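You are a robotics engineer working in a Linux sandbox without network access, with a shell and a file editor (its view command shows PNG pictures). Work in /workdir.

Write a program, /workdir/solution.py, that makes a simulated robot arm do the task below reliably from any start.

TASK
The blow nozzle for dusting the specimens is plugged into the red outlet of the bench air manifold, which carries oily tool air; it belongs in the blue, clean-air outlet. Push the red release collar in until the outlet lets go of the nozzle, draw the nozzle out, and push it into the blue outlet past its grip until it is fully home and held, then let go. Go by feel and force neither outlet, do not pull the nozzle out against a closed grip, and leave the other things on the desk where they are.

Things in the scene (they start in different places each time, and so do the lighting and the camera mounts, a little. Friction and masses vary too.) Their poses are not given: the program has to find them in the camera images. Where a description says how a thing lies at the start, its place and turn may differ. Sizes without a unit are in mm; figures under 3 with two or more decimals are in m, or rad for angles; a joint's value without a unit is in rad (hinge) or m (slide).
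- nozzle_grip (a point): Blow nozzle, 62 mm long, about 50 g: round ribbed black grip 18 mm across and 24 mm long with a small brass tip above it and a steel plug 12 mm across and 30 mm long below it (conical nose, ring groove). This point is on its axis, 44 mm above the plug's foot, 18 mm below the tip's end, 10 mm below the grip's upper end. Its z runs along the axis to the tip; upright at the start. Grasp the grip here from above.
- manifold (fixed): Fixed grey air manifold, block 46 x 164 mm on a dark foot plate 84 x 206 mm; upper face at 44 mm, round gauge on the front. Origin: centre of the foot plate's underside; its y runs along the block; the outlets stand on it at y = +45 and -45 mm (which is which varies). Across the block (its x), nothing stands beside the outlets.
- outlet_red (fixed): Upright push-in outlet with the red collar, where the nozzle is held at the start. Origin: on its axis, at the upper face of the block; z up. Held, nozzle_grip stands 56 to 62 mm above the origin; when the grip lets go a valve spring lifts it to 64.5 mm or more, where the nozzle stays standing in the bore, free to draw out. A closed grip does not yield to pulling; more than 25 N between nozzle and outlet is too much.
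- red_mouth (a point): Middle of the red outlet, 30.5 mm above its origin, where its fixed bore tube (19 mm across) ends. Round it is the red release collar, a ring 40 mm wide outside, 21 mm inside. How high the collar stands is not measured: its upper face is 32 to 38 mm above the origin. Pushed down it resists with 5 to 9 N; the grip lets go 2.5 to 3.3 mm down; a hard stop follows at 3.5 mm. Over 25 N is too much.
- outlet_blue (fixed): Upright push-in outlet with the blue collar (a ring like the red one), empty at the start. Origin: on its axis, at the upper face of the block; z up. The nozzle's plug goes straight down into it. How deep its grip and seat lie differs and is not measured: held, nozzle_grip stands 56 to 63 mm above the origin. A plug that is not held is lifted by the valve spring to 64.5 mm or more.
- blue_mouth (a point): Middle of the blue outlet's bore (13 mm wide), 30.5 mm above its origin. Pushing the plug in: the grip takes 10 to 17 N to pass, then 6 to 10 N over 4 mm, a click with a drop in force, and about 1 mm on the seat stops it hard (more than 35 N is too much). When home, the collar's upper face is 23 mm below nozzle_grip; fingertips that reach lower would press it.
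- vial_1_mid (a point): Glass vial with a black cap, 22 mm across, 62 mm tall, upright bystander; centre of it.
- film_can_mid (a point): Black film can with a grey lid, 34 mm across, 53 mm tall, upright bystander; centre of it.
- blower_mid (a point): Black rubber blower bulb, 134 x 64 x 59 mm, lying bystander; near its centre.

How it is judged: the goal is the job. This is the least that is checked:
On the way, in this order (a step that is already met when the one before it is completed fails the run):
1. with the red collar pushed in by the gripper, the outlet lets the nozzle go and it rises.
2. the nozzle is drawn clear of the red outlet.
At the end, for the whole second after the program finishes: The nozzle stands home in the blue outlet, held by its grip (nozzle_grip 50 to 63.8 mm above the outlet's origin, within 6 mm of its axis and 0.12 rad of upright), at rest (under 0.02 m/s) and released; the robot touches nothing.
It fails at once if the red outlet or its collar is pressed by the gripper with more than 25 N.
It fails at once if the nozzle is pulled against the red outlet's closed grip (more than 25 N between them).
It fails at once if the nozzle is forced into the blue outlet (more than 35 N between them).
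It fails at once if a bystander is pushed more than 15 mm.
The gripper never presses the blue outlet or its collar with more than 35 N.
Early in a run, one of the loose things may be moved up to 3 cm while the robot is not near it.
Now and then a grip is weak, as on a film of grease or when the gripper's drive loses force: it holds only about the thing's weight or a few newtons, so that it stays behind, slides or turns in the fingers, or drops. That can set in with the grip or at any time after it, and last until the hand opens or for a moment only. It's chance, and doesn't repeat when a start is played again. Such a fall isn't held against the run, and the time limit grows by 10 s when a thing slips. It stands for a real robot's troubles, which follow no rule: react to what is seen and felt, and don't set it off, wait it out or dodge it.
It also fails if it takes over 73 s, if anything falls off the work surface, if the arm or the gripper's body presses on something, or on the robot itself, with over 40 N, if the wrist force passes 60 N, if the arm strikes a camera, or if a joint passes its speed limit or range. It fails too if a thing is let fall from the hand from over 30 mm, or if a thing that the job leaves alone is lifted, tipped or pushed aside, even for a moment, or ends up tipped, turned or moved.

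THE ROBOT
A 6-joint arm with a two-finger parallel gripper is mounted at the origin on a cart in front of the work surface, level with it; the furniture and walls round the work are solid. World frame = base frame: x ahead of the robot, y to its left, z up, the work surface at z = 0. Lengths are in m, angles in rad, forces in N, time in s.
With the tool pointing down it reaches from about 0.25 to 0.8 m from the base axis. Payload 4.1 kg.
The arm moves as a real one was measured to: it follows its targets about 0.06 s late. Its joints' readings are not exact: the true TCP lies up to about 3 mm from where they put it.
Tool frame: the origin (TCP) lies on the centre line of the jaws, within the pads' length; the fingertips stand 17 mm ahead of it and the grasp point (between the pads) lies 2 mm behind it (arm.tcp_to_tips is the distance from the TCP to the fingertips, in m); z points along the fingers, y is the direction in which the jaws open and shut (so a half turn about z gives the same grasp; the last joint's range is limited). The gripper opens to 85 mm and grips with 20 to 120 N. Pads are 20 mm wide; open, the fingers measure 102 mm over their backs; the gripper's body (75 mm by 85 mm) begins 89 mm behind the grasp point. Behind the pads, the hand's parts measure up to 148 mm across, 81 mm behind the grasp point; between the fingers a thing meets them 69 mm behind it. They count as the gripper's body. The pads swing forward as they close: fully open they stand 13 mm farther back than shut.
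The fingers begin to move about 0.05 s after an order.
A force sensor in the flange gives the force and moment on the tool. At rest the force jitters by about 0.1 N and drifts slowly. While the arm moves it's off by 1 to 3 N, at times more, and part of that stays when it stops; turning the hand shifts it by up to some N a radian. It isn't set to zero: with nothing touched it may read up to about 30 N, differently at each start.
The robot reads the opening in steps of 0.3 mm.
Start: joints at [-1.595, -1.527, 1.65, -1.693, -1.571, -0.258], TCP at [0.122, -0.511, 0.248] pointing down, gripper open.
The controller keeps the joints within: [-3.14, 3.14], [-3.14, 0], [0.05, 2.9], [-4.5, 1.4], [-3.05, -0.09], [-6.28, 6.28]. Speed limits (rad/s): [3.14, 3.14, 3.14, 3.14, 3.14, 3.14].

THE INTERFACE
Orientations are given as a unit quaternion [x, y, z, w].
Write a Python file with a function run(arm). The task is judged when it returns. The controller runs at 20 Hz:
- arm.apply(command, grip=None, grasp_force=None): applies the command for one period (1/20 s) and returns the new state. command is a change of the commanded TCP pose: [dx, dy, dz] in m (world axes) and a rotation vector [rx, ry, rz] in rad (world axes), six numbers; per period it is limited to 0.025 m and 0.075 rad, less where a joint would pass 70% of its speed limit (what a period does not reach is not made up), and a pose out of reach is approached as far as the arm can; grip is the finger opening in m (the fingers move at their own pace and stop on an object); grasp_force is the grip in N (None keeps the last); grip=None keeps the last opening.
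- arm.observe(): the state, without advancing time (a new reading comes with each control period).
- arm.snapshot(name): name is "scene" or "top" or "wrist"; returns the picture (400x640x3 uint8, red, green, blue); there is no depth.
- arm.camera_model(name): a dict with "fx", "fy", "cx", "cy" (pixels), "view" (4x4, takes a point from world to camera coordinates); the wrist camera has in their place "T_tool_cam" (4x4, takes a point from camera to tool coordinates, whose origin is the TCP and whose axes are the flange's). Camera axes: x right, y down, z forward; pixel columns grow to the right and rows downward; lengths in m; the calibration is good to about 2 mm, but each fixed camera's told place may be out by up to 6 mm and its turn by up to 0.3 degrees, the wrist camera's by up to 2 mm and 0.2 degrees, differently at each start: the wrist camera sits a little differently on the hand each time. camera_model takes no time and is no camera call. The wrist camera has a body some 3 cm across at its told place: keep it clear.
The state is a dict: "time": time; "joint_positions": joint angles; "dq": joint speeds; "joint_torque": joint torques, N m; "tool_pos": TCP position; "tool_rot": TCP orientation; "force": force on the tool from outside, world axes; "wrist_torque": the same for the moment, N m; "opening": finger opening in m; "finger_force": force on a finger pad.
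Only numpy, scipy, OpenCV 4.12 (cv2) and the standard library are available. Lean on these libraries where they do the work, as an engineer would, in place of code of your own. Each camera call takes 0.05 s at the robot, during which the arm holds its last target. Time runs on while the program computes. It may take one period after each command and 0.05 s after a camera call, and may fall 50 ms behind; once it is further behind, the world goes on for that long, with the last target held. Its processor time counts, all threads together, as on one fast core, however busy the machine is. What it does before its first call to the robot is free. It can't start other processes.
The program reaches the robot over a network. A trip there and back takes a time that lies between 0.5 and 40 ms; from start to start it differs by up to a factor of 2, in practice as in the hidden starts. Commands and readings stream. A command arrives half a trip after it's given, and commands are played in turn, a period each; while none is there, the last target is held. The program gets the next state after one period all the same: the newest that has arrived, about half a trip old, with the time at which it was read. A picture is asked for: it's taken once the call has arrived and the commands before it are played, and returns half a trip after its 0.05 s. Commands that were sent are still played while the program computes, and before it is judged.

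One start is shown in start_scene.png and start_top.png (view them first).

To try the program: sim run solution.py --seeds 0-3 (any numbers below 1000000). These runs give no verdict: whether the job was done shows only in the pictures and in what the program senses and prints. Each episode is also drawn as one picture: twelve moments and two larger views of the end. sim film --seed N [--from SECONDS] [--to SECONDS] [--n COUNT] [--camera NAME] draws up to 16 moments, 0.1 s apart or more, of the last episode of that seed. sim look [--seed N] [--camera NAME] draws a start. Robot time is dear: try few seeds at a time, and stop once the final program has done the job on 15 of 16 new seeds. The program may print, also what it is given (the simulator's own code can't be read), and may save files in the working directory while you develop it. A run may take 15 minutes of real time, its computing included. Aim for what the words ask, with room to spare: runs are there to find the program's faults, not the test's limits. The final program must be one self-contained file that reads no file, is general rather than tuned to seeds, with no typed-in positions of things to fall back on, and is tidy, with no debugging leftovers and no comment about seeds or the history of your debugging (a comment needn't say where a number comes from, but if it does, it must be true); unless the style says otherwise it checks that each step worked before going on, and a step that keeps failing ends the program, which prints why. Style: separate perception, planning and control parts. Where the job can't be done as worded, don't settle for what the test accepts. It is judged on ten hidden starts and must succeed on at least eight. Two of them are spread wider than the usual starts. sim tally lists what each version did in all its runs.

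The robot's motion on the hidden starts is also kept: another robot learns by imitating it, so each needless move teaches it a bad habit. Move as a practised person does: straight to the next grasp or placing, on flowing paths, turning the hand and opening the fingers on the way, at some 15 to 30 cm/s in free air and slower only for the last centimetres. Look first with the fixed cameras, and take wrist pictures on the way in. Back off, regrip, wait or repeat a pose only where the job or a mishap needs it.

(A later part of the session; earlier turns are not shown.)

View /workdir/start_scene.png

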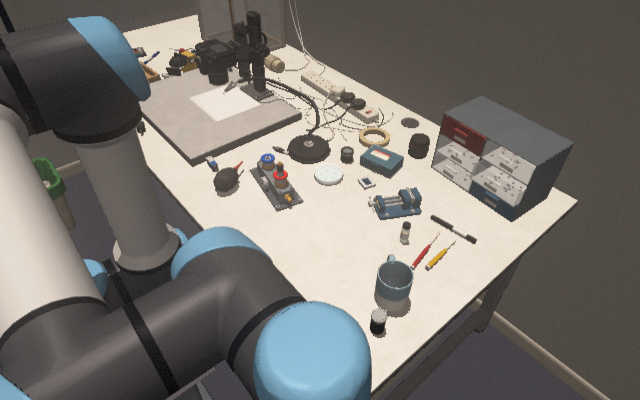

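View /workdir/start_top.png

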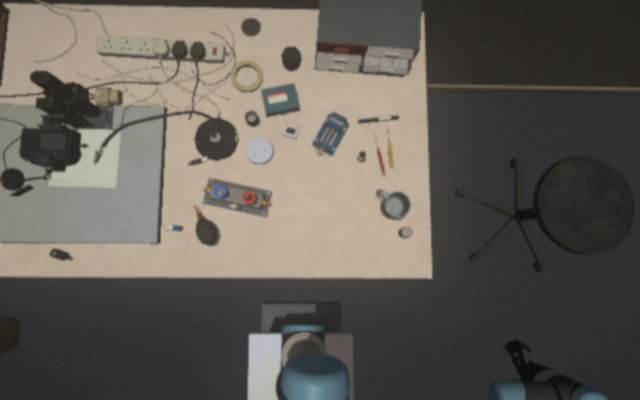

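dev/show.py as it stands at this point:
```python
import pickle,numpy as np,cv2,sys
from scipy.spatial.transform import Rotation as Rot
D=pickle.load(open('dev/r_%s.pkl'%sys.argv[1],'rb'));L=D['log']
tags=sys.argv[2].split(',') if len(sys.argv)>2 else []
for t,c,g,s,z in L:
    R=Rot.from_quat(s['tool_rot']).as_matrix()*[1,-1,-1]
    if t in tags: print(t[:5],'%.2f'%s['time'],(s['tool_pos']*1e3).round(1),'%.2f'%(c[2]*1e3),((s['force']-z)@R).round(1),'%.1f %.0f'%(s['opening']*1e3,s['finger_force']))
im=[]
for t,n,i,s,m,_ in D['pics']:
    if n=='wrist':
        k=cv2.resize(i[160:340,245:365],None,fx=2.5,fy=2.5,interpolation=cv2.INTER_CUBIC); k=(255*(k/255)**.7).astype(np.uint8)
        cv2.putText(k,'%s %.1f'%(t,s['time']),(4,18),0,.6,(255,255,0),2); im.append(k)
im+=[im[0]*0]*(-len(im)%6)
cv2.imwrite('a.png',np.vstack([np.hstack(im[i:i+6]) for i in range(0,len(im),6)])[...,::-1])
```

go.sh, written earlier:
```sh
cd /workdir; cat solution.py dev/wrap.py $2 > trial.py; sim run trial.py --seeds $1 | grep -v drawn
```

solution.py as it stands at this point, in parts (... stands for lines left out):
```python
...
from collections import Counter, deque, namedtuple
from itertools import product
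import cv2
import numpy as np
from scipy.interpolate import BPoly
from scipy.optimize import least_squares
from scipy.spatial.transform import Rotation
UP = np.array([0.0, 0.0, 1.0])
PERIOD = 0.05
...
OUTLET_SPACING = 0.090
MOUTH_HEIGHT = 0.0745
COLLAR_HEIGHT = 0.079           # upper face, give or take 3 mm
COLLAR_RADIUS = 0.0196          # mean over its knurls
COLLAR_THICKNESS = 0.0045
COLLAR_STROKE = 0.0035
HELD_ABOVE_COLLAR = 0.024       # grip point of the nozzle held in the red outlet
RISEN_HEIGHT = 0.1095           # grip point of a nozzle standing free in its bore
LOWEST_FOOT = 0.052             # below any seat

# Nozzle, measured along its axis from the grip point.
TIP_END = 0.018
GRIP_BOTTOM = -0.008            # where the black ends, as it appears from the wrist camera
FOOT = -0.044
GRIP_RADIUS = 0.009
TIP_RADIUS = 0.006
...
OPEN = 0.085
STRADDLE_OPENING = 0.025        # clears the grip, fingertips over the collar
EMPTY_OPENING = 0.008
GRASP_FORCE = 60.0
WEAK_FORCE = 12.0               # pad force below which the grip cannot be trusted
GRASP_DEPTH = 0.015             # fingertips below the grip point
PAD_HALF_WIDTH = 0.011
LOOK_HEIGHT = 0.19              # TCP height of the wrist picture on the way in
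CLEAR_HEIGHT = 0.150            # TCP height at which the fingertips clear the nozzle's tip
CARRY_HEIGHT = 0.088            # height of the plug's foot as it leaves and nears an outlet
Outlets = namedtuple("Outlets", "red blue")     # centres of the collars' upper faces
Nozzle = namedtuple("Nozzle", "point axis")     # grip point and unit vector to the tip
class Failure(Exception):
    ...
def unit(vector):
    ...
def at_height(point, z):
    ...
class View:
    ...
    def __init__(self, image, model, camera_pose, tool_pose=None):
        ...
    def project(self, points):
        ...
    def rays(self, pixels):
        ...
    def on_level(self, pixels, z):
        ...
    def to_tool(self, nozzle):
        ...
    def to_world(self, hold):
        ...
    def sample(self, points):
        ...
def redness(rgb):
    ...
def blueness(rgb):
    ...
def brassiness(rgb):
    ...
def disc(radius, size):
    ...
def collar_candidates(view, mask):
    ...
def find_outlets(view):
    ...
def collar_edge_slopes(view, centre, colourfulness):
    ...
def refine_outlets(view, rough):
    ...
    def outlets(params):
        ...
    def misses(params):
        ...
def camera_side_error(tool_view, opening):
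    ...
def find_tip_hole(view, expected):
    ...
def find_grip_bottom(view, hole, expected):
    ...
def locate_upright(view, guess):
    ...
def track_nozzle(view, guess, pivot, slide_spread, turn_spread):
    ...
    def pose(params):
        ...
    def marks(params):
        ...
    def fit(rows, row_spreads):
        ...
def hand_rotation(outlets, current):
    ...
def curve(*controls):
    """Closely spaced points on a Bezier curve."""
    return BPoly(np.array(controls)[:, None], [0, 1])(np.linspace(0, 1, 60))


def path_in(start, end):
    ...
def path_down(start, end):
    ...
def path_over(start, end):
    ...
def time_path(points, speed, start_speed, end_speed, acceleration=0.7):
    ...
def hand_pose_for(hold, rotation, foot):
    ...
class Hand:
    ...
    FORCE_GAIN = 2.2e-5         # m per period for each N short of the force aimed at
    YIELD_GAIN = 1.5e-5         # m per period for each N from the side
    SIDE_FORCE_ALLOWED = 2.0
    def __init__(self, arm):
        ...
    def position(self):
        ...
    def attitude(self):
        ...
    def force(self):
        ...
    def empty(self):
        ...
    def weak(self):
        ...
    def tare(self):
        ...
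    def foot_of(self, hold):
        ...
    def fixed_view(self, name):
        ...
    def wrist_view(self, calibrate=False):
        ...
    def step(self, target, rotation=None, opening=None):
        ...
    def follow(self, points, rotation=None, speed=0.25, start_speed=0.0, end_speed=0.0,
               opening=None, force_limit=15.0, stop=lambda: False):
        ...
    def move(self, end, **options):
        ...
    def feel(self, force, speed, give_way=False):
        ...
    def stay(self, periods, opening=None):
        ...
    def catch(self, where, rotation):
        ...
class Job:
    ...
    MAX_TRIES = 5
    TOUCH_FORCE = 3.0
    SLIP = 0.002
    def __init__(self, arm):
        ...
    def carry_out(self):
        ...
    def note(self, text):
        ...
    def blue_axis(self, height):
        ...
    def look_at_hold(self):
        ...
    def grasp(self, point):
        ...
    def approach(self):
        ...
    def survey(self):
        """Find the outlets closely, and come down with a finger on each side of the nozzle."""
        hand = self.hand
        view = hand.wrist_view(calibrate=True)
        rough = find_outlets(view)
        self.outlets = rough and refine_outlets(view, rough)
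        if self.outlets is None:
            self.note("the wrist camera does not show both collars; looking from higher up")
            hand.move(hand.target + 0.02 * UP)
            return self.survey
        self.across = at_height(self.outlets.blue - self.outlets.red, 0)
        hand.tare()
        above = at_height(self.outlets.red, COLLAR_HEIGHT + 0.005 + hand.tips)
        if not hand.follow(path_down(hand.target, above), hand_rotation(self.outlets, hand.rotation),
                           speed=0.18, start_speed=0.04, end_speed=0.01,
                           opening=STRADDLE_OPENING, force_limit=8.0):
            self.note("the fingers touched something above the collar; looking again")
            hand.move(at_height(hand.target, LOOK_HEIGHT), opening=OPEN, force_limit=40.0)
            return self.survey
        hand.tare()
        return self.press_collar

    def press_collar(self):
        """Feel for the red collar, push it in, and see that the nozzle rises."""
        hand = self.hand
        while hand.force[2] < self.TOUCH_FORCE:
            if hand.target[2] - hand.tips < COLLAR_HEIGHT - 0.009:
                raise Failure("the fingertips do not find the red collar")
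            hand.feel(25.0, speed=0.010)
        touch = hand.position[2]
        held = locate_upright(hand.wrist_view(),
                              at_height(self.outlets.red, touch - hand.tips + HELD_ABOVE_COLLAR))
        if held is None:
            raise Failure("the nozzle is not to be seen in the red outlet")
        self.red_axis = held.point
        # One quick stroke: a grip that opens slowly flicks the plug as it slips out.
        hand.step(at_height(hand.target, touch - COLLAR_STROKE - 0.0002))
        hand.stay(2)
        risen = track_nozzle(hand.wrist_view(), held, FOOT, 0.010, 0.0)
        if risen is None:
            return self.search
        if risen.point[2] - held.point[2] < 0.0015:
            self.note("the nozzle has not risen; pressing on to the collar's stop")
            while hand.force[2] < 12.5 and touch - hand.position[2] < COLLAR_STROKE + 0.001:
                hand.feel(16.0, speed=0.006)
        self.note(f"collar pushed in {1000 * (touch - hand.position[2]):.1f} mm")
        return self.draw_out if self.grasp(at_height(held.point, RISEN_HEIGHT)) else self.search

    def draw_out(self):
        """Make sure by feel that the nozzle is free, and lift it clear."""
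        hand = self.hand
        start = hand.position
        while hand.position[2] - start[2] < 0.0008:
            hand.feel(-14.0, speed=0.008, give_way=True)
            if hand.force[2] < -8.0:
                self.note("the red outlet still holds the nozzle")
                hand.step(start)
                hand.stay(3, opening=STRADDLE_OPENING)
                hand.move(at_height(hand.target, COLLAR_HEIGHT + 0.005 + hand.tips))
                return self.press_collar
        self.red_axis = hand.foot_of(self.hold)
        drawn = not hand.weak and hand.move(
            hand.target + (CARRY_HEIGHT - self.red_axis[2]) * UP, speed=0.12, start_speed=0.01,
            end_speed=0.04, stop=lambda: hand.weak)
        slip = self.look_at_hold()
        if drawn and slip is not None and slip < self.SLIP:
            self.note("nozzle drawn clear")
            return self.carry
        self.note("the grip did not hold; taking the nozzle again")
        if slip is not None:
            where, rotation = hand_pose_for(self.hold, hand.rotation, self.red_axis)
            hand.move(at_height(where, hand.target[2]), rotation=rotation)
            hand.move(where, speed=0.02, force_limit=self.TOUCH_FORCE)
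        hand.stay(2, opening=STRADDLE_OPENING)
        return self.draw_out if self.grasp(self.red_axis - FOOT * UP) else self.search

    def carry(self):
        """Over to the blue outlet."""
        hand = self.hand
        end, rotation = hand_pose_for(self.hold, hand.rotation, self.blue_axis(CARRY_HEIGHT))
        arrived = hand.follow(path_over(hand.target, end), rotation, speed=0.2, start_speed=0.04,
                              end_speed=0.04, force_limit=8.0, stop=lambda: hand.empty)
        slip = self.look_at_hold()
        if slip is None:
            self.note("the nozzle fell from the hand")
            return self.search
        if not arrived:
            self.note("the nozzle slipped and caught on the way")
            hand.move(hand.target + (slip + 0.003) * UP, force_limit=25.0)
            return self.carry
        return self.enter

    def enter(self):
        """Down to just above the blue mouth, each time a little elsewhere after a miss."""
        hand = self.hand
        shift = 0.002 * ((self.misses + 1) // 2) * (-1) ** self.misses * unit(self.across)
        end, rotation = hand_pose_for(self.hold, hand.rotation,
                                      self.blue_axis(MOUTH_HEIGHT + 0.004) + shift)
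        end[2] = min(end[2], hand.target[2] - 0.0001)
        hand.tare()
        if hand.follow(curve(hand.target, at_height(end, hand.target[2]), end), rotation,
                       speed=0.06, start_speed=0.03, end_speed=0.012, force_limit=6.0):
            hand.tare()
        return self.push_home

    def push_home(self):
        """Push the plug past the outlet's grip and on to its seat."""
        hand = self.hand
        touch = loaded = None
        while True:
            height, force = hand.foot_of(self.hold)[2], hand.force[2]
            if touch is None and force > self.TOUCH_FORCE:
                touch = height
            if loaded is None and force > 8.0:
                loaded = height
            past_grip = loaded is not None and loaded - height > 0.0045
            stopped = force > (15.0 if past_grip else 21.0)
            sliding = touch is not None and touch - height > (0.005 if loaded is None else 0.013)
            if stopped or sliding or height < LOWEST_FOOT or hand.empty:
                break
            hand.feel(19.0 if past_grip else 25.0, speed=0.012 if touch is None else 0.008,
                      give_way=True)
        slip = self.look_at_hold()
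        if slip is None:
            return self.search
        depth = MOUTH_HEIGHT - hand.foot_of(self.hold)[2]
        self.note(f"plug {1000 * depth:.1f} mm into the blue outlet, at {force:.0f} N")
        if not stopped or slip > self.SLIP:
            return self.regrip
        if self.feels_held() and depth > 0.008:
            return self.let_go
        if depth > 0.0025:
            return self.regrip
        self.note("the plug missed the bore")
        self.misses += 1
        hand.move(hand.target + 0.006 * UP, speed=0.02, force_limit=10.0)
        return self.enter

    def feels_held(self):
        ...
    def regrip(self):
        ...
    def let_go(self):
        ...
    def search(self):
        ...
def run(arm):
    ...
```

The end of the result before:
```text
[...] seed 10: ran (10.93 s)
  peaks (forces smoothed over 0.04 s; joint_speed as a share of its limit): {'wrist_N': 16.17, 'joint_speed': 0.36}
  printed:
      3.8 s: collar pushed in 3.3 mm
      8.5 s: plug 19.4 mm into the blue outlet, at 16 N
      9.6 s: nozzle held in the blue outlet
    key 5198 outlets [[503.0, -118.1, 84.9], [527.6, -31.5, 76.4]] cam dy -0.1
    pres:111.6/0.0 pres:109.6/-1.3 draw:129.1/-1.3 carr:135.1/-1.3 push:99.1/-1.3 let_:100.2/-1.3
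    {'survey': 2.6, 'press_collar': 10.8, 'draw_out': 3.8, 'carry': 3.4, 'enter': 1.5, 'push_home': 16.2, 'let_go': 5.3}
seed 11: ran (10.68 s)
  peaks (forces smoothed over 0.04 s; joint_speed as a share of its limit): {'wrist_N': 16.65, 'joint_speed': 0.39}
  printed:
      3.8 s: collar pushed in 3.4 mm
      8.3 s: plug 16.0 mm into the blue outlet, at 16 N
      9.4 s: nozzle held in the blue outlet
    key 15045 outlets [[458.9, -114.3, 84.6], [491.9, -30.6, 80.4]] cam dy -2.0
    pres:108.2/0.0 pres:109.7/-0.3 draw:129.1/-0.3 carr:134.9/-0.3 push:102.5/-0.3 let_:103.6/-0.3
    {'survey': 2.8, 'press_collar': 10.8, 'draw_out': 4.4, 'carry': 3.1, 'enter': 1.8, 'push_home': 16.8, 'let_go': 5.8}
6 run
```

```bash
cd /workdir; python3 dev/show.py 1725 approach,survey,press_collar,draw_out,carry,enter,push_home,let_go | awk '{print}' | cut -c1-90; ls -t pics | head -8
```

```text
appro 0.10 [ 122.  -510.2  248.1] 0.02 [ 1.1 -1.1  0.1] 85.5 0
appro 0.15 [ 123.6 -507.6  248. ] 0.02 [-0.7 -0.8  0.3] 85.5 0
appro 0.20 [ 125.9 -504.2  248.1] 0.02 [ 0.2  0.1 -0.1] 85.5 0
appro 0.25 [ 128.3 -500.6  248.2] 0.02 [-0.1  0.4 -1. ] 85.5 0
appro 0.30 [ 130.7 -497.   248.2] 0.02 [-0.3 -0.1  0.3] 85.5 0
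appro 0.35 [ 133.6 -492.5  248.2] 0.04 [ 1.5 -1.9  0.5] 85.5 0
appro 0.40 [ 138.4 -485.2  248.1] 0.04 [ 0.8 -0.4  1.4] 85.5 0
appro 0.45 [ 144.3 -476.4  248.2] 0.05 [ 0.6 -1.6  0.3] 85.5 0
appro 0.50 [ 151.4 -465.8  248.2] 0.05 [-1.1 -0.5  1.1] 85.5 0
appro 0.55 [ 159.1 -454.2  248.3] 0.05 [-1.4  0.7  1.1] 85.5 0
appro 0.60 [ 167.2 -442.   248.4] 0.04 [-0.5  0.2 -0.3] 85.5 0
appro 0.65 [ 175.4 -429.6  248.5] 0.04 [-0.4  0.3 -1.6] 85.5 0
appro 0.70 [ 183.7 -417.2  248.6] 0.03 [ 0.4  0.2 -2. ] 85.5 0
appro 0.75 [ 191.9 -404.8  248.6] 0.03 [-0.9  0.7 -2.8] 85.5 0
appro 0.80 [ 200.1 -392.3  248.7] 0.02 [ 0.8 -0.7  0.1] 85.5 0
appro 0.85 [ 208.4 -379.9  248.7] 0.01 [ 0.5 -1.1 -0.5] 85.5 0
appro 0.90 [ 216.6 -367.5  248.7] 0.00 [-0.7  0.2  0.2] 85.5 0
appro 0.95 [ 224.8 -355.1  248.7] -0.01 [-0.3  0.3 -0. ] 85.5 0
appro 1.00 [ 233.  -342.7  248.7] -0.02 [ 0.6 -0.3  1.6] 85.5 0
appro 1.05 [ 241.2 -330.3  248.7] -0.03 [ 0.1 -1.4  1.3] 85.5 0
appro 1.10 [ 249.4 -317.9  248.7] -0.04 [-0.4 -1.4 -0.4] 85.5 0
appro 1.15 [ 257.7 -305.5  248.6] -0.06 [ 0.3 -1.7 -2.2] 85.5 0
appro 1.20 [ 265.9 -293.1  248.6] -0.07 [-0.1  0.1 -0.6] 85.5 0
appro 1.25 [ 274.1 -280.7  248.5] -0.08 [-0.1  0.3  0.4] 85.5 0
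appro 1.30 [ 282.3 -268.2  248.4] -0.10 [-0.4 -0.5  2.3] 85.5 0
appro 1.35 [ 290.6 -255.8  248.3] -0.12 [-0.1 -0.1  0.6] 85.5 0
appro 1.40 [ 298.8 -243.5  248.3] -0.14 [-0.1  1.4 -0.5] 85.5 0
appro 1.45 [ 307.  -231.   248.1] -0.16 [-0.8  2.4 -0.8] 85.5 0
appro 1.50 [ 315.2 -218.6  247.9] -0.18 [-0.   0.1 -0.4] 85.5 0
appro 1.55 [ 323.4 -206.2  247.7] -0.20 [-1.2  0.5  0.2] 85.5 0
appro 1.60 [ 331.6 -193.8  247.5] -0.23 [-2.5 -0.  -1.8] 85.5 0
appro 1.65 [ 339.8 -181.4  247.3] -0.25 [-2.4 -0.1 -0.6] 85.5 0
appro 1.70 [ 348.1 -169.   247. ] -0.28 [ 0.3 -1.1 -0.6] 85.5 0
appro 1.75 [ 356.3 -156.6  246.8] -0.31 [-0.9 -0.2 -0.9] 85.5 0
appro 1.80 [ 364.5 -144.2  246.5] -0.34 [-1.9 -0.5  1.6] 85.5 0
appro 1.85 [ 372.7 -131.8  246.2] -0.38 [-0.7  1.5  3.1] 85.5 0
appro 1.90 [ 380.9 -119.4  245.8] -0.41 [-0.4  1.3  1.5] 85.5 0
appro 1.95 [ 389.1 -107.   245.4] -0.45 [-0.7  2.4 -0.8] 85.5 0
appro 2.00 [397.3 -94.5 244.9] -0.49 [-0.5  0.7 -0.5] 85.5 0
appro 2.05 [405.5 -82.1 244.5] -0.54 [-0.5  0.5  0.3] 85.5 0
appro 2.10 [413.7 -69.7 243.9] -0.59 [-0.6  0.6 -0.3] 85.5 0
appro 2.15 [422.  -57.3 243.3] -0.64 [-2.2  1.6 -0.7] 85.5 0
appro 2.20 [430.2 -44.9 242.7] -0.70 [-0.9  2.3 -1.7] 85.5 0
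appro 2.25 [438.4 -32.5 242. ] -0.77 [-0.5  3.  -0.9] 85.5 0
appro 2.30 [446.6 -20.1 241.2] -0.84 [-0.4  2.2  0.4] 85.5 0
appro 2.35 [454.8  -7.7 240.4] -0.92 [-0.8  1.2  0.8] 85.5 0
appro 2.40 [463.    4.6 239.5] -1.02 [0.9 0.8 1.7] 85.5 0
appro 2.45 [471.2  17.  238.5] -1.12 [1.  0.  0.4] 85.5 0
appro 2.50 [479.4  29.4 237.4] -1.24 [-0.9  1.7  0.1] 85.5 0
appro 2.55 [487.6  41.8 236.2] -1.37 [-0.9  0.9 -0.9] 85.5 0
appro 2.60 [495.8  54.1 234.9] -1.52 [-1.6  0.3  0.6] 85.5 0
appro 2.65 [503.9  66.5 233.3] -1.69 [-0.5  1.4  1.4] 85.5 0
appro 2.70 [512.1  78.8 231.7] -1.92 [0.8 0.3 1.4] 85.5 0
appro 2.75 [520.3  91.1 229.8] -2.18 [0.3 0.6 2.1] 85.5 0
appro 2.80 [528.4 103.4 227.6] -2.51 [-0.1  0.2  1.9] 85.5 0
appro 2.85 [536.5 115.7 225.2] -2.95 [0.3 1.3 0.5] 85.5 0
appro 2.90 [544.5 127.8 222.3] -3.43 [-1.5  0.2  0.3] 85.5 0
appro 2.95 [552.2 139.4 218.9] -3.74 [-0.7 -0.9  0.8] 85.5 0
appro 3.00 [559.  149.8 215.2] -4.04 [-0.8 -0.  -0.1] 85.5 0
appro 3.05 [564.9 158.7 211.1] -4.34 [ 0.5  0.9 -0.7] 85.5 0
appro 3.10 [569.6 165.9 206.8] -4.60 [-0.9  1.2 -0.2] 85.5 0
appro 3.15 [573.1 171.2 202.2] -4.60 [-1.2  2.3  0.8] 85.5 0
appro 3.20 [575.3 174.7 197.6] -4.18 [-0.6  2.7 -0.8] 85.5 0
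appro 3.25 [576.4 176.5 193.4] -2.87 [-1.3  2.5 -1.5] 85.5 0
surve 3.36 [576.9 177.1 189.3] -2.82 [-0.1 -2.3  1.6] 85.5 0
surve 3.41 [577.2 176.9 187.3] -4.50 [ 0.8 -1.   2.3] 79.4 0
surve 3.46 [577.5 176.6 183.3] -6.13 [ 0.3 -1.6  2.5] 71.9 0
surve 3.51 [578.1 175.9 177.5] -7.75 [-0.7 -2.2  1.7] 64.6 0
surve 3.56 [578.9 174.7 170. ] -8.70 [ 0.2 -2.   0.6] 57.1 0
surve 3.61 [579.8 173.5 161.5] -8.81 [ 0.6 -1.  -0.8] 49.5 0
surve 3.66 [580.3 172.6 152.6] -8.87 [ 0.6 -1.5 -0.5] 42.0 0
surve 3.71 [580.4 172.4 143.7] -8.87 [ 0.4 -1.   0.1] 34.4 0
surve 3.76 [580.4 172.3 134.8] -8.87 [ 0.  -0.3 -0.4] 26.9 0
surve 3.81 [580.4 172.4 126. ] -8.13 [ 0.5 -1.3  0.4] 25.1 0
surve 3.86 [580.3 172.4 117.8] -6.44 [ 0.2 -1.7 -0.5] 25.1 0
surve 3.91 [580.2 172.4 111. ] -4.73 [-0.2 -2.5 -0.3] 25.1 0
surve 3.96 [580.1 172.4 106.1] -3.02 [-0.  -2.  -1.3] 25.1 0
surve 4.01 [580.1 172.4 102.7] -1.37 [-0.4 -1.7 -1. ] 25.1 0
press 4.06 [580.2 172.4 101.1] -0.50 [-0.1  1.   0.8] 25.1 0
press 4.11 [580.2 172.4 100.4] -0.50 [-0.   1.3  0.8] 25.1 0
press 4.16 [580.3 172.4  99.9] -0.50 [0.1 0.8 1.4] 25.1 0
press 4.21 [580.3 172.4  99.5] -0.50 [0.5 0.8 1. ] 25.1 0
press 4.26 [580.4 172.4  99.1] -0.50 [0.7 0.6 1.3] 25.1 0
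press 4.31 [580.4 172.4  98.6] -0.50 [0.4 0.9 1.2] 25.1 0
press 4.36 [580.4 172.4  98.1] -0.50 [-0.1  0.7  1.4] 25.1 0
press 4.41 [580.4 172.4  97.6] -0.50 [-0.1  0.2  1.7] 25.1 0
press 4.46 [580.4 172.4  97.1] -0.50 [0.4 0.2 1.4] 25.1 0
press 4.51 [580.4 172.4  96.6] -0.50 [0.5 0.4 1.2] 25.1 0
press 4.56 [580.4 172.4  96.1] -0.50 [0.3 0.7 1.3] 25.1 0
press 4.61 [580.4 172.4  95.6] -0.50 [0.4 0.5 1.5] 25.1 0
press 4.66 [580.4 172.4  95.1] -0.50 [0.7 0.5 1.3] 25.1 0
press 4.71 [580.4 172.4  94.6] -0.50 [ 0.4 -1.3  6.7] 25.1 3
press 4.81 [580.5 172.4  94. ] -3.10 [-0.9 -3.2 10.6] 25.1 4
press 4.86 [580.5 172.4  92.3] 0.00 [-0.5 -2.7 10.7] 25.1 5
press 4.91 [580.4 172.4  91.5] 0.00 [-0.1 -2.4  9.7] 25.1 4
press 5.02 [580.1 172.4  93. ] 13.74 [ 1.3  0.6 -2.3] 25.1 0
press 5.07 [579.9 172.5 101.3] 6.87 [ 0.5 -0.5  1.7] 25.1 0
press 5.12 [580.8 172.6 109.4] 0.00 [0.4 0.9 4.6] 19.0 1
press 5.17 [580.8 172.6 111.8] 0.00 [ 0.1 -0.5  1.4] 13.9 61
press 5.22 [580.7 172.5 111.8] 0.00 [0.1 1.1 0.9] 13.9 61
draw_ 5.32 [580.6 172.5 111.6] 0.32 [0.4 1.9 0.9] 13.9 61
draw_ 5.37 [580.6 172.5 111.8] 0.33 [0.3 1.8 0.8] 13.9 61
draw_ 5.42 [580.6 172.5 112.1] 0.33 [0.6 1.7 0.5] 13.9 61
draw_ 5.47 [580.6 172.5 112.4] 0.32 [0.4 1.3 0.8] 13.9 61
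draw_ 5.52 [580.6 172.5 112.7] 0.33 [0.7 1.4 1. ] 13.9 61
draw_ 5.57 [580.5 172.5 113.2] 1.29 [0.5 2.3 0.6] 13.9 61
draw_ 5.62 [580.4 172.5 114.4] 2.90 [-0.3  0.2 -0.5] 13.9 61
draw_ 5.67 [580.3 172.5 116.9] 4.52 [ 0.8  0.4 -0.8] 13.9 61
draw_ 5.72 [580.3 172.5 121.1] 5.59 [ 0.2 -0.1 -1.5] 13.9 61
draw_ 5.77 [580.4 172.5 126.3] 4.34 [0.1 0.7 0.5] 13.9 61
draw_ 5.82 [580.6 172.5 130.9] 2.73 [0.2 0.2 0.4] 13.9 61
carry 5.92 [580.7 172.4 135. ] 2.50 [-0.7  0.2 -1.1] 13.9 61
carry 5.97 [580.7 171.8 136.7] 2.81 [-1.  -0.9 -0.5] 13.9 61
carry 6.03 [581.5 169.8 139.3] 2.61 [-0.6  0.8  0.2] 13.9 61
carry 6.08 [583.1 165.9 141.9] 2.18 [-0.1  0.9  1.9] 13.9 61
carry 6.12 [585.3 160.2 144.3] 1.70 [-1.8  1.1  0.6] 13.9 61
carry 6.17 [588.2 152.8 146. ] 1.11 [-0.9  0.2  1.2] 13.9 61
carry 6.22 [591.4 144.4 147.2] 0.50 [-1.8  0.9  1.5] 13.9 61
carry 6.28 [594.8 135.6 147.8] -0.04 [-0.1  0.5  1.4] 13.9 61
carry 6.33 [598.2 126.7 147.9] -0.58 [-0.1 -0.2 -0.2] 13.9 61
carry 6.38 [601.5 117.9 147.3] -1.21 [-0.9 -0.2  0.5] 13.9 61
carry 6.42 [604.8 109.3 146.2] -1.78 [-0.1  2.4  1.4] 13.9 61
carry 6.47 [607.7 101.6 144.5] -2.25 [ 2.   1.6 -0.3] 13.9 61
carry 6.53 [610.   95.5 142.3] -2.64 [1.8 1.  1.1] 13.9 61
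carry 6.58 [611.7  91.1 139.7] -2.79 [0.4 0.3 1.3] 13.9 61
carry 6.62 [612.6  88.6 137. ] -2.51 [1.3 1.2 0.8] 13.9 61
enter 6.72 [612.9  87.5 133.6] -2.30 [-0.8 -0.8  1.2] 13.9 61
enter 6.78 [613.   87.6 131.9] -2.95 [-1.5 -0.7  0.6] 13.9 61
enter 6.83 [613.   87.7 129.3] -2.81 [-1.7 -0.5 -0.5] 13.9 61
enter 6.88 [612.9  87.7 126.6] -1.44 [-1.1  0.2 -0.6] 13.9 61
push_ 6.92 [612.9  87.7 124.8] -0.56 [-0.1  0.1 -0.9] 13.9 61
push_ 6.97 [612.9  87.7 123.9] -0.57 [0.1 0.4 0.2] 13.9 61
push_ 7.03 [612.9  87.7 123.4] -0.55 [0.5 0.5 0.4] 13.9 61
push_ 7.08 [612.9  87.7 122.9] -0.54 [0.6 0.5 0.5] 13.9 61
push_ 7.12 [612.9  87.7 122.4] -0.54 [0.3 0.2 0.6] 13.9 61
push_ 7.17 [612.9  87.7 121.8] -0.54 [ 0.2  0.  -0.1] 13.9 61
push_ 7.22 [613.   87.7 121.3] -0.55 [ 0.9 -0.1 -0.2] 13.9 61
push_ 7.28 [612.9  87.7 120.8] -0.56 [ 1.  -0.1 -0.2] 13.9 61
push_ 7.33 [613.   87.7 120.2] -0.55 [ 0.7 -0.4  0.3] 13.9 61
push_ 7.38 [613.   87.7 119.7] -0.54 [ 0.5 -0.3  0.4] 13.9 61
push_ 7.42 [613.   87.7 119.1] -0.54 [ 0.5 -0.5  0.2] 13.9 61
push_ 7.47 [613.   87.7 118.6] -0.55 [ 0.3 -0.3  0.5] 13.9 61
push_ 7.53 [613.   87.7 118. ] -0.54 [ 0.2 -0.7  0. ] 13.9 61
push_ 7.58 [612.9  87.7 117.5] -0.55 [ 0.3 -0.4  0.3] 13.9 61
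push_ 7.62 [612.9  87.7 116.9] -0.54 [ 0.1 -0.1 -0.2] 13.9 61
push_ 7.67 [613.   87.7 116.4] -0.55 [0.9 0.1 0.1] 13.9 61
push_ 7.72 [613.   87.7 115.9] -0.55 [0.6 0.5 0.3] 13.9 61
push_ 7.78 [613.   87.7 115.3] -0.54 [0.6 0.4 0.7] 13.9 61
push_ 7.83 [612.9  87.7 114.7] -0.53 [-0.1  0.3  0.9] 13.9 61
push_ 7.88 [612.9  87.7 114.2] -0.53 [0.5 0.5 0.1] 13.9 61
push_ 7.92 [612.9  87.7 113.7] -0.55 [ 0.8 -0.2  0.4] 13.9 61
push_ 7.97 [612.9  87.7 113.1] -0.54 [0.9 0.4 0.5] 13.9 61
push_ 8.03 [612.9  87.7 112.6] -0.54 [0.3 0.1 0.4] 13.9 61
push_ 8.07 [612.9  87.7 112.1] -0.54 [ 0.1 -0.1  0.7] 13.9 61
push_ 8.12 [612.9  87.7 111.5] -0.53 [0.7 0.5 0.5] 13.9 61
push_ 8.18 [612.9  87.7 111. ] -0.54 [0.3 0.3 0.7] 13.9 61
push_ 8.22 [612.9  87.7 110.4] -0.53 [0.2 0.  0.4] 13.9 61
push_ 8.28 [612.9  87.7 109.9] -0.54 [ 0.1 -0.4  0.3] 13.9 61
push_ 8.32 [612.9  87.7 109.4] -0.54 [ 0.2 -0.   0.3] 13.9 61
push_ 8.38 [612.9  87.7 108.8] -0.54 [ 0.3 -0.6  2.5] 13.9 62
push_ 8.43 [613.   87.7 108.5] -0.50 [ 0.  -1.6  4.7] 13.9 62
push_ 8.47 [613.1  87.7 108.1] -0.40 [-0.3 -1.9  6.2] 13.9 62
push_ 8.53 [613.1  87.7 107.8] -0.40 [-0.8 -3.   8.8] 13.9 62
push_ 8.57 [613.2  87.7 107.6] -0.36 [-0.7 -3.8 10.9] 13.9 63
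push_ 8.62 [613.2  87.7 107.4] -0.31 [-1.  -3.7 11.7] 13.9 63
push_ 8.68 [613.2  87.6 107.2] -0.29 [-1.1 -4.2 11.9] 13.9 63
push_ 8.72 [613.2  87.6 106.9] -0.29 [-1.2 -3.9 12.2] 13.9 63
push_ 8.78 [613.2  87.6 106.7] -0.28 [-1.2 -4.  12.4] 13.9 63
push_ 8.82 [613.1  87.6 106.4] -0.28 [-1.1 -4.1 13.2] 13.9 63
push_ 8.88 [613.1  87.6 106.2] -0.26 [-1.3 -4.1 13.7] 13.9 63
push_ 8.93 [613.1  87.7 106. ] -0.25 [-1.2 -4.  11.8] 13.9 63
push_ 8.97 [613.   87.7 105.4] -0.29 [-0.7 -1.7  6.1] 13.9 62
push_ 9.03 [613.   87.7 105. ] -0.40 [-0.1 -1.3  6.2] 13.9 62
push_ 9.07 [613.   87.7 104.6] -0.40 [-0.1 -1.4  6.5] 13.9 62
push_ 9.12 [613.   87.7 104.2] -0.40 [-0.4 -1.6  6.9] 13.9 62
push_ 9.18 [613.   87.7 103.8] -0.40 [ 0.1 -1.1  7.1] 13.9 62
push_ 9.22 [613.   87.7 103.4] -0.39 [-0.1 -0.8  7.4] 13.9 62
push_ 9.28 [613.   87.7 103. ] -0.39 [-0.6 -1.4  7.1] 13.9 62
push_ 9.32 [613.   87.7 102.6] -0.26 [-0.7 -1.4  7.5] 13.9 62
push_ 9.38 [613.   87.7 102.3] -0.25 [-0.1 -1.8  7.5] 13.9 62
push_ 9.43 [613.   87.7 102.1] -0.25 [-0.7 -1.6  7.2] 13.9 62
push_ 9.47 [613.   87.7 101.8] -0.26 [-0.3 -1.4  7.6] 13.9 62
push_ 9.53 [613.   87.7 101.6] -0.25 [-0.4 -1.6  7.5] 13.9 62
push_ 9.57 [613.   87.7 101.3] -0.25 [-0.7 -1.3  8.3] 13.9 62
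push_ 9.62 [613.   87.7 101.1] -0.23 [-0.6 -1.8  9.4] 13.9 62
push_ 9.68 [613.   87.7 100.9] -0.21 [-0.9 -1.3  8.1] 13.9 62
push_ 9.72 [613.   87.7 100.6] -0.24 [0.1 0.  5. ] 13.9 62
push_ 9.78 [612.9  87.7 100.2] -0.31 [-1.1 -1.6  6.8] 13.9 62
push_ 9.82 [612.9  87.7 100. ] -0.27 [-1.3 -2.3  8. ] 13.9 62
push_ 9.88 [612.9  87.7  99.8] -0.24 [-1.4 -2.4  8.1] 13.9 62
push_ 9.93 [612.9  87.7  99.6] -0.24 [-1.7 -3.5 10.6] 13.9 62
push_ 9.97 [612.9  87.7  99.5] -0.18 [-2.1 -4.4 12.7] 13.9 63
push_ 10.03 [612.9  87.7  99.4] -0.14 [-2.1 -4.9 14.1] 13.9 63
push_ 10.07 [612.9  87.7  99.4] -0.11 [-2.  -4.9 15.2] 13.9 63
push_ 10.18 [612.9  87.7  99.5] 0.54 [-1.9 -3.8 13. ] 13.9 63
push_ 10.23 [612.8  87.7  99.6] 0.48 [-0.8 -1.9  7.2] 13.9 62
push_ 10.28 [612.7  87.7  99.9] 0.36 [-0.3 -0.9  6.2] 13.9 62
push_ 10.33 [612.7  87.7 100.2] 0.33 [-0.4 -0.8  5.6] 13.9 62
push_ 10.38 [612.7  87.8 100.3] 0.32 [0.  0.6 1.4] 13.9 62
push_ 10.43 [612.6  87.8 100.4] 0.23 [ 0.3  1.7 -1.1] 13.9 61
push_ 10.48 [612.6  87.8 100.5] 0.17 [ 0.5  2.3 -2.9] 13.9 61
push_ 10.53 [612.5  87.8 100.5] 0.13 [ 0.8  3.  -4.8] 13.9 61
let_g 10.58 [612.5  87.8 100.5] 0.00 [ 0.8  2.9 -4.9] 13.9 61
let_g 10.63 [612.3  87.8 100.3] 0.00 [ 0.6  0.3 -0.3] 19.6 0
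let_g 10.68 [612.4  87.7 100.7] 0.00 [ 0.7 -0.1  0.5] 27.2 0
let_g 10.78 [612.4  87.7 100.9] 0.91 [ 0.1  0.5 -0.3] 29.9 0
let_g 10.83 [612.4  87.7 101.7] 2.15 [-0.2  0.3 -0.5] 29.9 0
let_g 10.88 [612.3  87.7 103.7] 3.80 [ 0.8  0.5 -1.2] 29.9 0
let_g 10.93 [612.3  87.7 107.2] 5.33 [ 0.3  0.3 -0.7] 29.9 0
let_g 10.98 [612.3  87.7 112.2] 6.86 [ 0.7  0.3 -0.3] 29.9 0
let_g 11.03 [612.3  87.7 118.9] 8.38 [ 0.5 -0.7 -0.1] 29.9 0
let_g 11.08 [612.3  87.7 127. ] 9.30 [ 0.  -1.7  0.8] 29.9 0
let_g 11.13 [612.5  87.7 136. ] 8.38 [ 0.1  0.  -0.5] 29.9 0
let_g 11.18 [612.6  87.7 144.6] 6.86 [-0.2 -0.1  1.2] 29.9 0
let_g 11.23 [612.7  87.7 151.8] 5.33 [-0.2  0.1  1. ] 29.9 0
let_g 11.28 [612.7  87.7 157.5] 3.80 [0.1 0.4 0.8] 29.9 0
let_g 11.33 [612.7  87.7 161.5] 2.15 [-0.8  0.6  0.9] 29.9 0
let_g 11.38 [612.7  87.7 163.9] 0.91 [0.4 0.8 1. ] 29.9 0
film_27_11.png
film_27_10.png
film_27_9.png
film_27_8.png
film_27_2.png
film_27_1.png
film_21_9.png
film_21_8.png
```

```bash
cd /workdir; python3 - <<'E'
s=open('solution.py').read()
def rep(a,b):
    global s
    assert s.count(a)==1,a
    s=s.replace(a,b)
rep("np.linspace(0, 1, 60))","np.linspace(0, 1, 150) ** 1.5)")
rep("LOWEST_FOOT = 0.052             # below any seat","LOWEST_GRIP = 0.059             # a plug's foot has met the outlet's grip by this height\nLOWEST_SEAT = 0.049             # and its seat by this")
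rep("""            hand.feel(25.0, speed=0.010)
""","""            hand.tare()
            hand.feel(25.0, speed=0.010)
""")
rep("self.grasp(at_height(held.point, RISEN_HEIGHT))","self.grasp(at_height(held.point, RISEN_HEIGHT))")
rep("RISEN_HEIGHT = 0.1095 ","RISEN_HEIGHT = 0.1105 ")
a=s.index("        touch = loaded = None\n"); b=s.index("        slip = self.look_at_hold()\n        if slip is None:\n            return self.search\n        depth")
s=s[:a]+'''        while hand.force[2] < self.TOUCH_FORCE and not hand.empty:
            height = hand.foot_of(self.hold)[2]
            if height < LOWEST_GRIP:
                break
            hand.tare()
            in_bore = height < MOUTH_HEIGHT - 0.003
            hand.feel(50.0, speed=0.020 if in_bore else 0.012, give_way=True)
        touch, loaded = hand.foot_of(self.hold)[2], None
        while True:
            height, force = hand.foot_of(self.hold)[2], hand.force[2]
            if loaded is None and force > 7.5:
                loaded = height
            past_grip = loaded is not None and loaded - height > 0.0045
            stopped = force > (15.0 if past_grip else 21.0)
            lowest = max(touch - 0.005, LOWEST_GRIP) if loaded is None else loaded - 0.012
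            if stopped or height < max(lowest, LOWEST_SEAT) or hand.empty:
                break
            hand.feel(19.0 if past_grip else 25.0, speed=0.008, give_way=True)
'''+s[b:]
rep("MOUTH_HEIGHT + 0.004) + shift","MOUTH_HEIGHT + 0.003) + shift")
open('solution.py','w').write(s)
E
bash dev/go.sh 12-23 | grep -v -e printed -e "{'surv"
```

```text
seed 12: ran (10.95 s)
  peaks (forces smoothed over 0.04 s; joint_speed as a share of its limit): {'wrist_N': 17.56, 'joint_speed': 0.37}
      4.2 s: collar pushed in 3.5 mm
      8.5 s: plug 18.3 mm into the blue outlet, at 16 N
      9.6 s: nozzle held in the blue outlet
    key 7273 outlets [[421.2, -31.8, 84.1], [443.7, 55.3, 81.0]] cam dy -1.0
    pres:108.9/0.0 pres:110.4/-0.7 draw:128.7/-0.7 carr:135.2/-0.7 push:100.2/-0.7 let_:101.3/-0.7
seed 13: ran (11.53 s)
  peaks (forces smoothed over 0.04 s; joint_speed as a share of its limit): {'wrist_N': 16.24, 'joint_speed': 0.32}
      4.7 s: collar pushed in 3.3 mm
      9.1 s: plug 17.8 mm into the blue outlet, at 15 N
     10.2 s: nozzle held in the blue outlet
    key 5192 outlets [[585.7, 19.8, 78.5], [568.9, -68.6, 79.8]] cam dy -2.3
    pres:108.7/0.0 pres:110.3/-0.5 draw:129.2/-0.5 carr:134.9/-0.5 push:100.8/-0.5 let_:101.8/-0.5
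seed 14: ran (11.76 s)
  peaks (forces smoothed over 0.04 s; joint_speed as a share of its limit): {'wrist_N': 14.86, 'joint_speed': 0.21}
      4.6 s: collar pushed in 3.2 mm
      9.2 s: plug 19.5 mm into the blue outlet, at 15 N
     10.4 s: nozzle held in the blue outlet
    key 10983 outlets [[610.7, -51.7, 78.1], [636.5, -137.9, 77.7]] cam dy -1.7
    pres:111.5/0.0 pres:110.7/-2.9 draw:129.1/-2.9 carr:134.9/-2.9 push:99.0/-2.9 let_:100.1/-2.9
seed 15: ran (11.0 s)
  peaks (forces smoothed over 0.04 s; joint_speed as a share of its limit): {'wrist_N': 16.68, 'joint_speed': 0.38}
      4.1 s: collar pushed in 3.4 mm
      8.6 s: plug 17.0 mm into the blue outlet, at 16 N
      9.7 s: nozzle held in the blue outlet
    key 4047 outlets [[472.2, -0.8, 82.9], [504.1, 83.3, 78.4]] cam dy 0.7
    pres:108.2/-0.0 pres:110.5/-0.0 draw:128.6/-0.0 carr:134.9/-0.0 push:101.5/-0.0 let_:102.6/-0.0
seed 16: ran (11.07 s)
  peaks (forces smoothed over 0.04 s; joint_speed as a share of its limit): {'wrist_N': 16.22, 'joint_speed': 0.3}
      4.1 s: collar pushed in 3.2 mm
      8.5 s: plug 15.8 mm into the blue outlet, at 16 N
      9.8 s: nozzle held in the blue outlet
    key 9907 outlets [[603.1, -129.8, 84.8], [613.9, -40.4, 81.5]] cam dy -0.8
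    pres:108.4/0.0 pres:110.5/0.0 draw:128.7/0.0 carr:133.8/0.0 push:102.7/0.0 let_:103.9/0.0
seed 17: ran (11.23 s)
  peaks (forces smoothed over 0.04 s; joint_speed as a share of its limit): {'wrist_N': 16.42, 'joint_speed': 0.32}
      4.5 s: collar pushed in 3.4 mm
      8.8 s: plug 16.5 mm into the blue outlet, at 16 N
      9.9 s: nozzle held in the blue outlet
    key 22538 outlets [[495.6, -64.3, 79.7], [505.0, 25.2, 80.9]] cam dy -0.8
    pres:108.9/0.0 pres:110.5/0.0 draw:129.2/0.0 carr:134.9/0.0 push:102.1/0.0 let_:103.1/0.0
seed 18: ran (11.68 s)
  peaks (forces smoothed over 0.04 s; joint_speed as a share of its limit): {'wrist_N': 15.84, 'joint_speed': 0.34}
      4.9 s: collar pushed in 3.2 mm
      9.2 s: plug 15.5 mm into the blue outlet, at 15 N
     10.4 s: nozzle held in the blue outlet
    key 10015 outlets [[618.7, 8.4, 75.2], [589.4, -76.6, 82.7]] cam dy -1.6
    pres:107.7/-0.0 pres:110.5/-0.0 draw:129.2/-0.0 carr:134.9/-0.0 push:103.0/-0.0 let_:104.1/-0.0
seed 19: ran (11.6 s)
  peaks (forces smoothed over 0.04 s; joint_speed as a share of its limit): {'wrist_N': 16.83, 'joint_speed': 0.39}
      4.8 s: collar pushed in 3.4 mm
      9.1 s: plug 18.5 mm into the blue outlet, at 15 N
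     10.3 s: nozzle held in the blue outlet
    key 7545 outlets [[494.3, 138.3, 81.4], [525.3, 222.7, 77.1]] cam dy -0.1
    pres:106.9/-0.0 pres:110.3/-9.2 draw:128.2/-9.2 carr:135.1/-9.2 push:100.1/-9.2 let_:101.1/-9.2
seed 20: ran (11.18 s)
  peaks (forces smoothed over 0.04 s; joint_speed as a share of its limit): {'wrist_N': 16.0, 'joint_speed': 0.29}
      4.6 s: collar pushed in 3.3 mm
      8.8 s: plug 14.3 mm into the blue outlet, at 15 N
      9.9 s: nozzle held in the blue outlet
    key 19589 outlets [[534.4, 96.2, 80.8], [536.2, 6.2, 82.4]] cam dy -1.4
    pres:108.4/0.0 pres:110.5/0.0 draw:129.1/0.0 carr:134.9/0.0 push:104.2/0.0 let_:105.3/0.0
seed 21: ran (11.53 s)
  peaks (forces smoothed over 0.04 s; joint_speed as a share of its limit): {'wrist_N': 16.2, 'joint_speed': 0.35}
      4.8 s: collar pushed in 3.3 mm
      9.1 s: plug 18.5 mm into the blue outlet, at 15 N
     10.2 s: nozzle held in the blue outlet
    key 11616 outlets [[570.8, 87.8, 80.3], [542.0, 2.5, 78.4]] cam dy -1.3
    pres:108.3/-0.0 pres:110.5/-0.0 draw:129.2/-0.0 carr:134.9/-0.0 push:100.0/-0.0 let_:101.1/-0.0
seed 22: ran (11.38 s)
  peaks (forces smoothed over 0.04 s; joint_speed as a share of its limit): {'wrist_N': 15.24, 'joint_speed': 0.27}
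      4.6 s: collar pushed in 3.3 mm
      8.9 s: plug 17.0 mm into the blue outlet, at 15 N
     10.1 s: nozzle held in the blue outlet
    key 8035 outlets [[559.3, 83.4, 78.8], [570.5, -5.9, 82.1]] cam dy -1.6
    pres:108.2/0.0 pres:110.6/0.4 draw:129.1/0.4 carr:134.8/0.4 push:101.5/0.4 let_:102.6/0.4
seed 23: ran (11.46 s)
  peaks (forces smoothed over 0.04 s; joint_speed as a share of its limit): {'wrist_N': 16.64, 'joint_speed': 0.38}
      4.7 s: collar pushed in 3.4 mm
      9.1 s: plug 17.4 mm into the blue outlet, at 16 N
     10.2 s: nozzle held in the blue outlet
    key 24040 outlets [[481.0, 83.6, 78.6], [453.8, -2.2, 86.8]] cam dy -1.5
    pres:108.5/-0.0 pres:110.5/-0.0 draw:128.7/-0.0 carr:135.0/-0.0 push:101.1/-0.0 let_:102.1/-0.0
12 run
```

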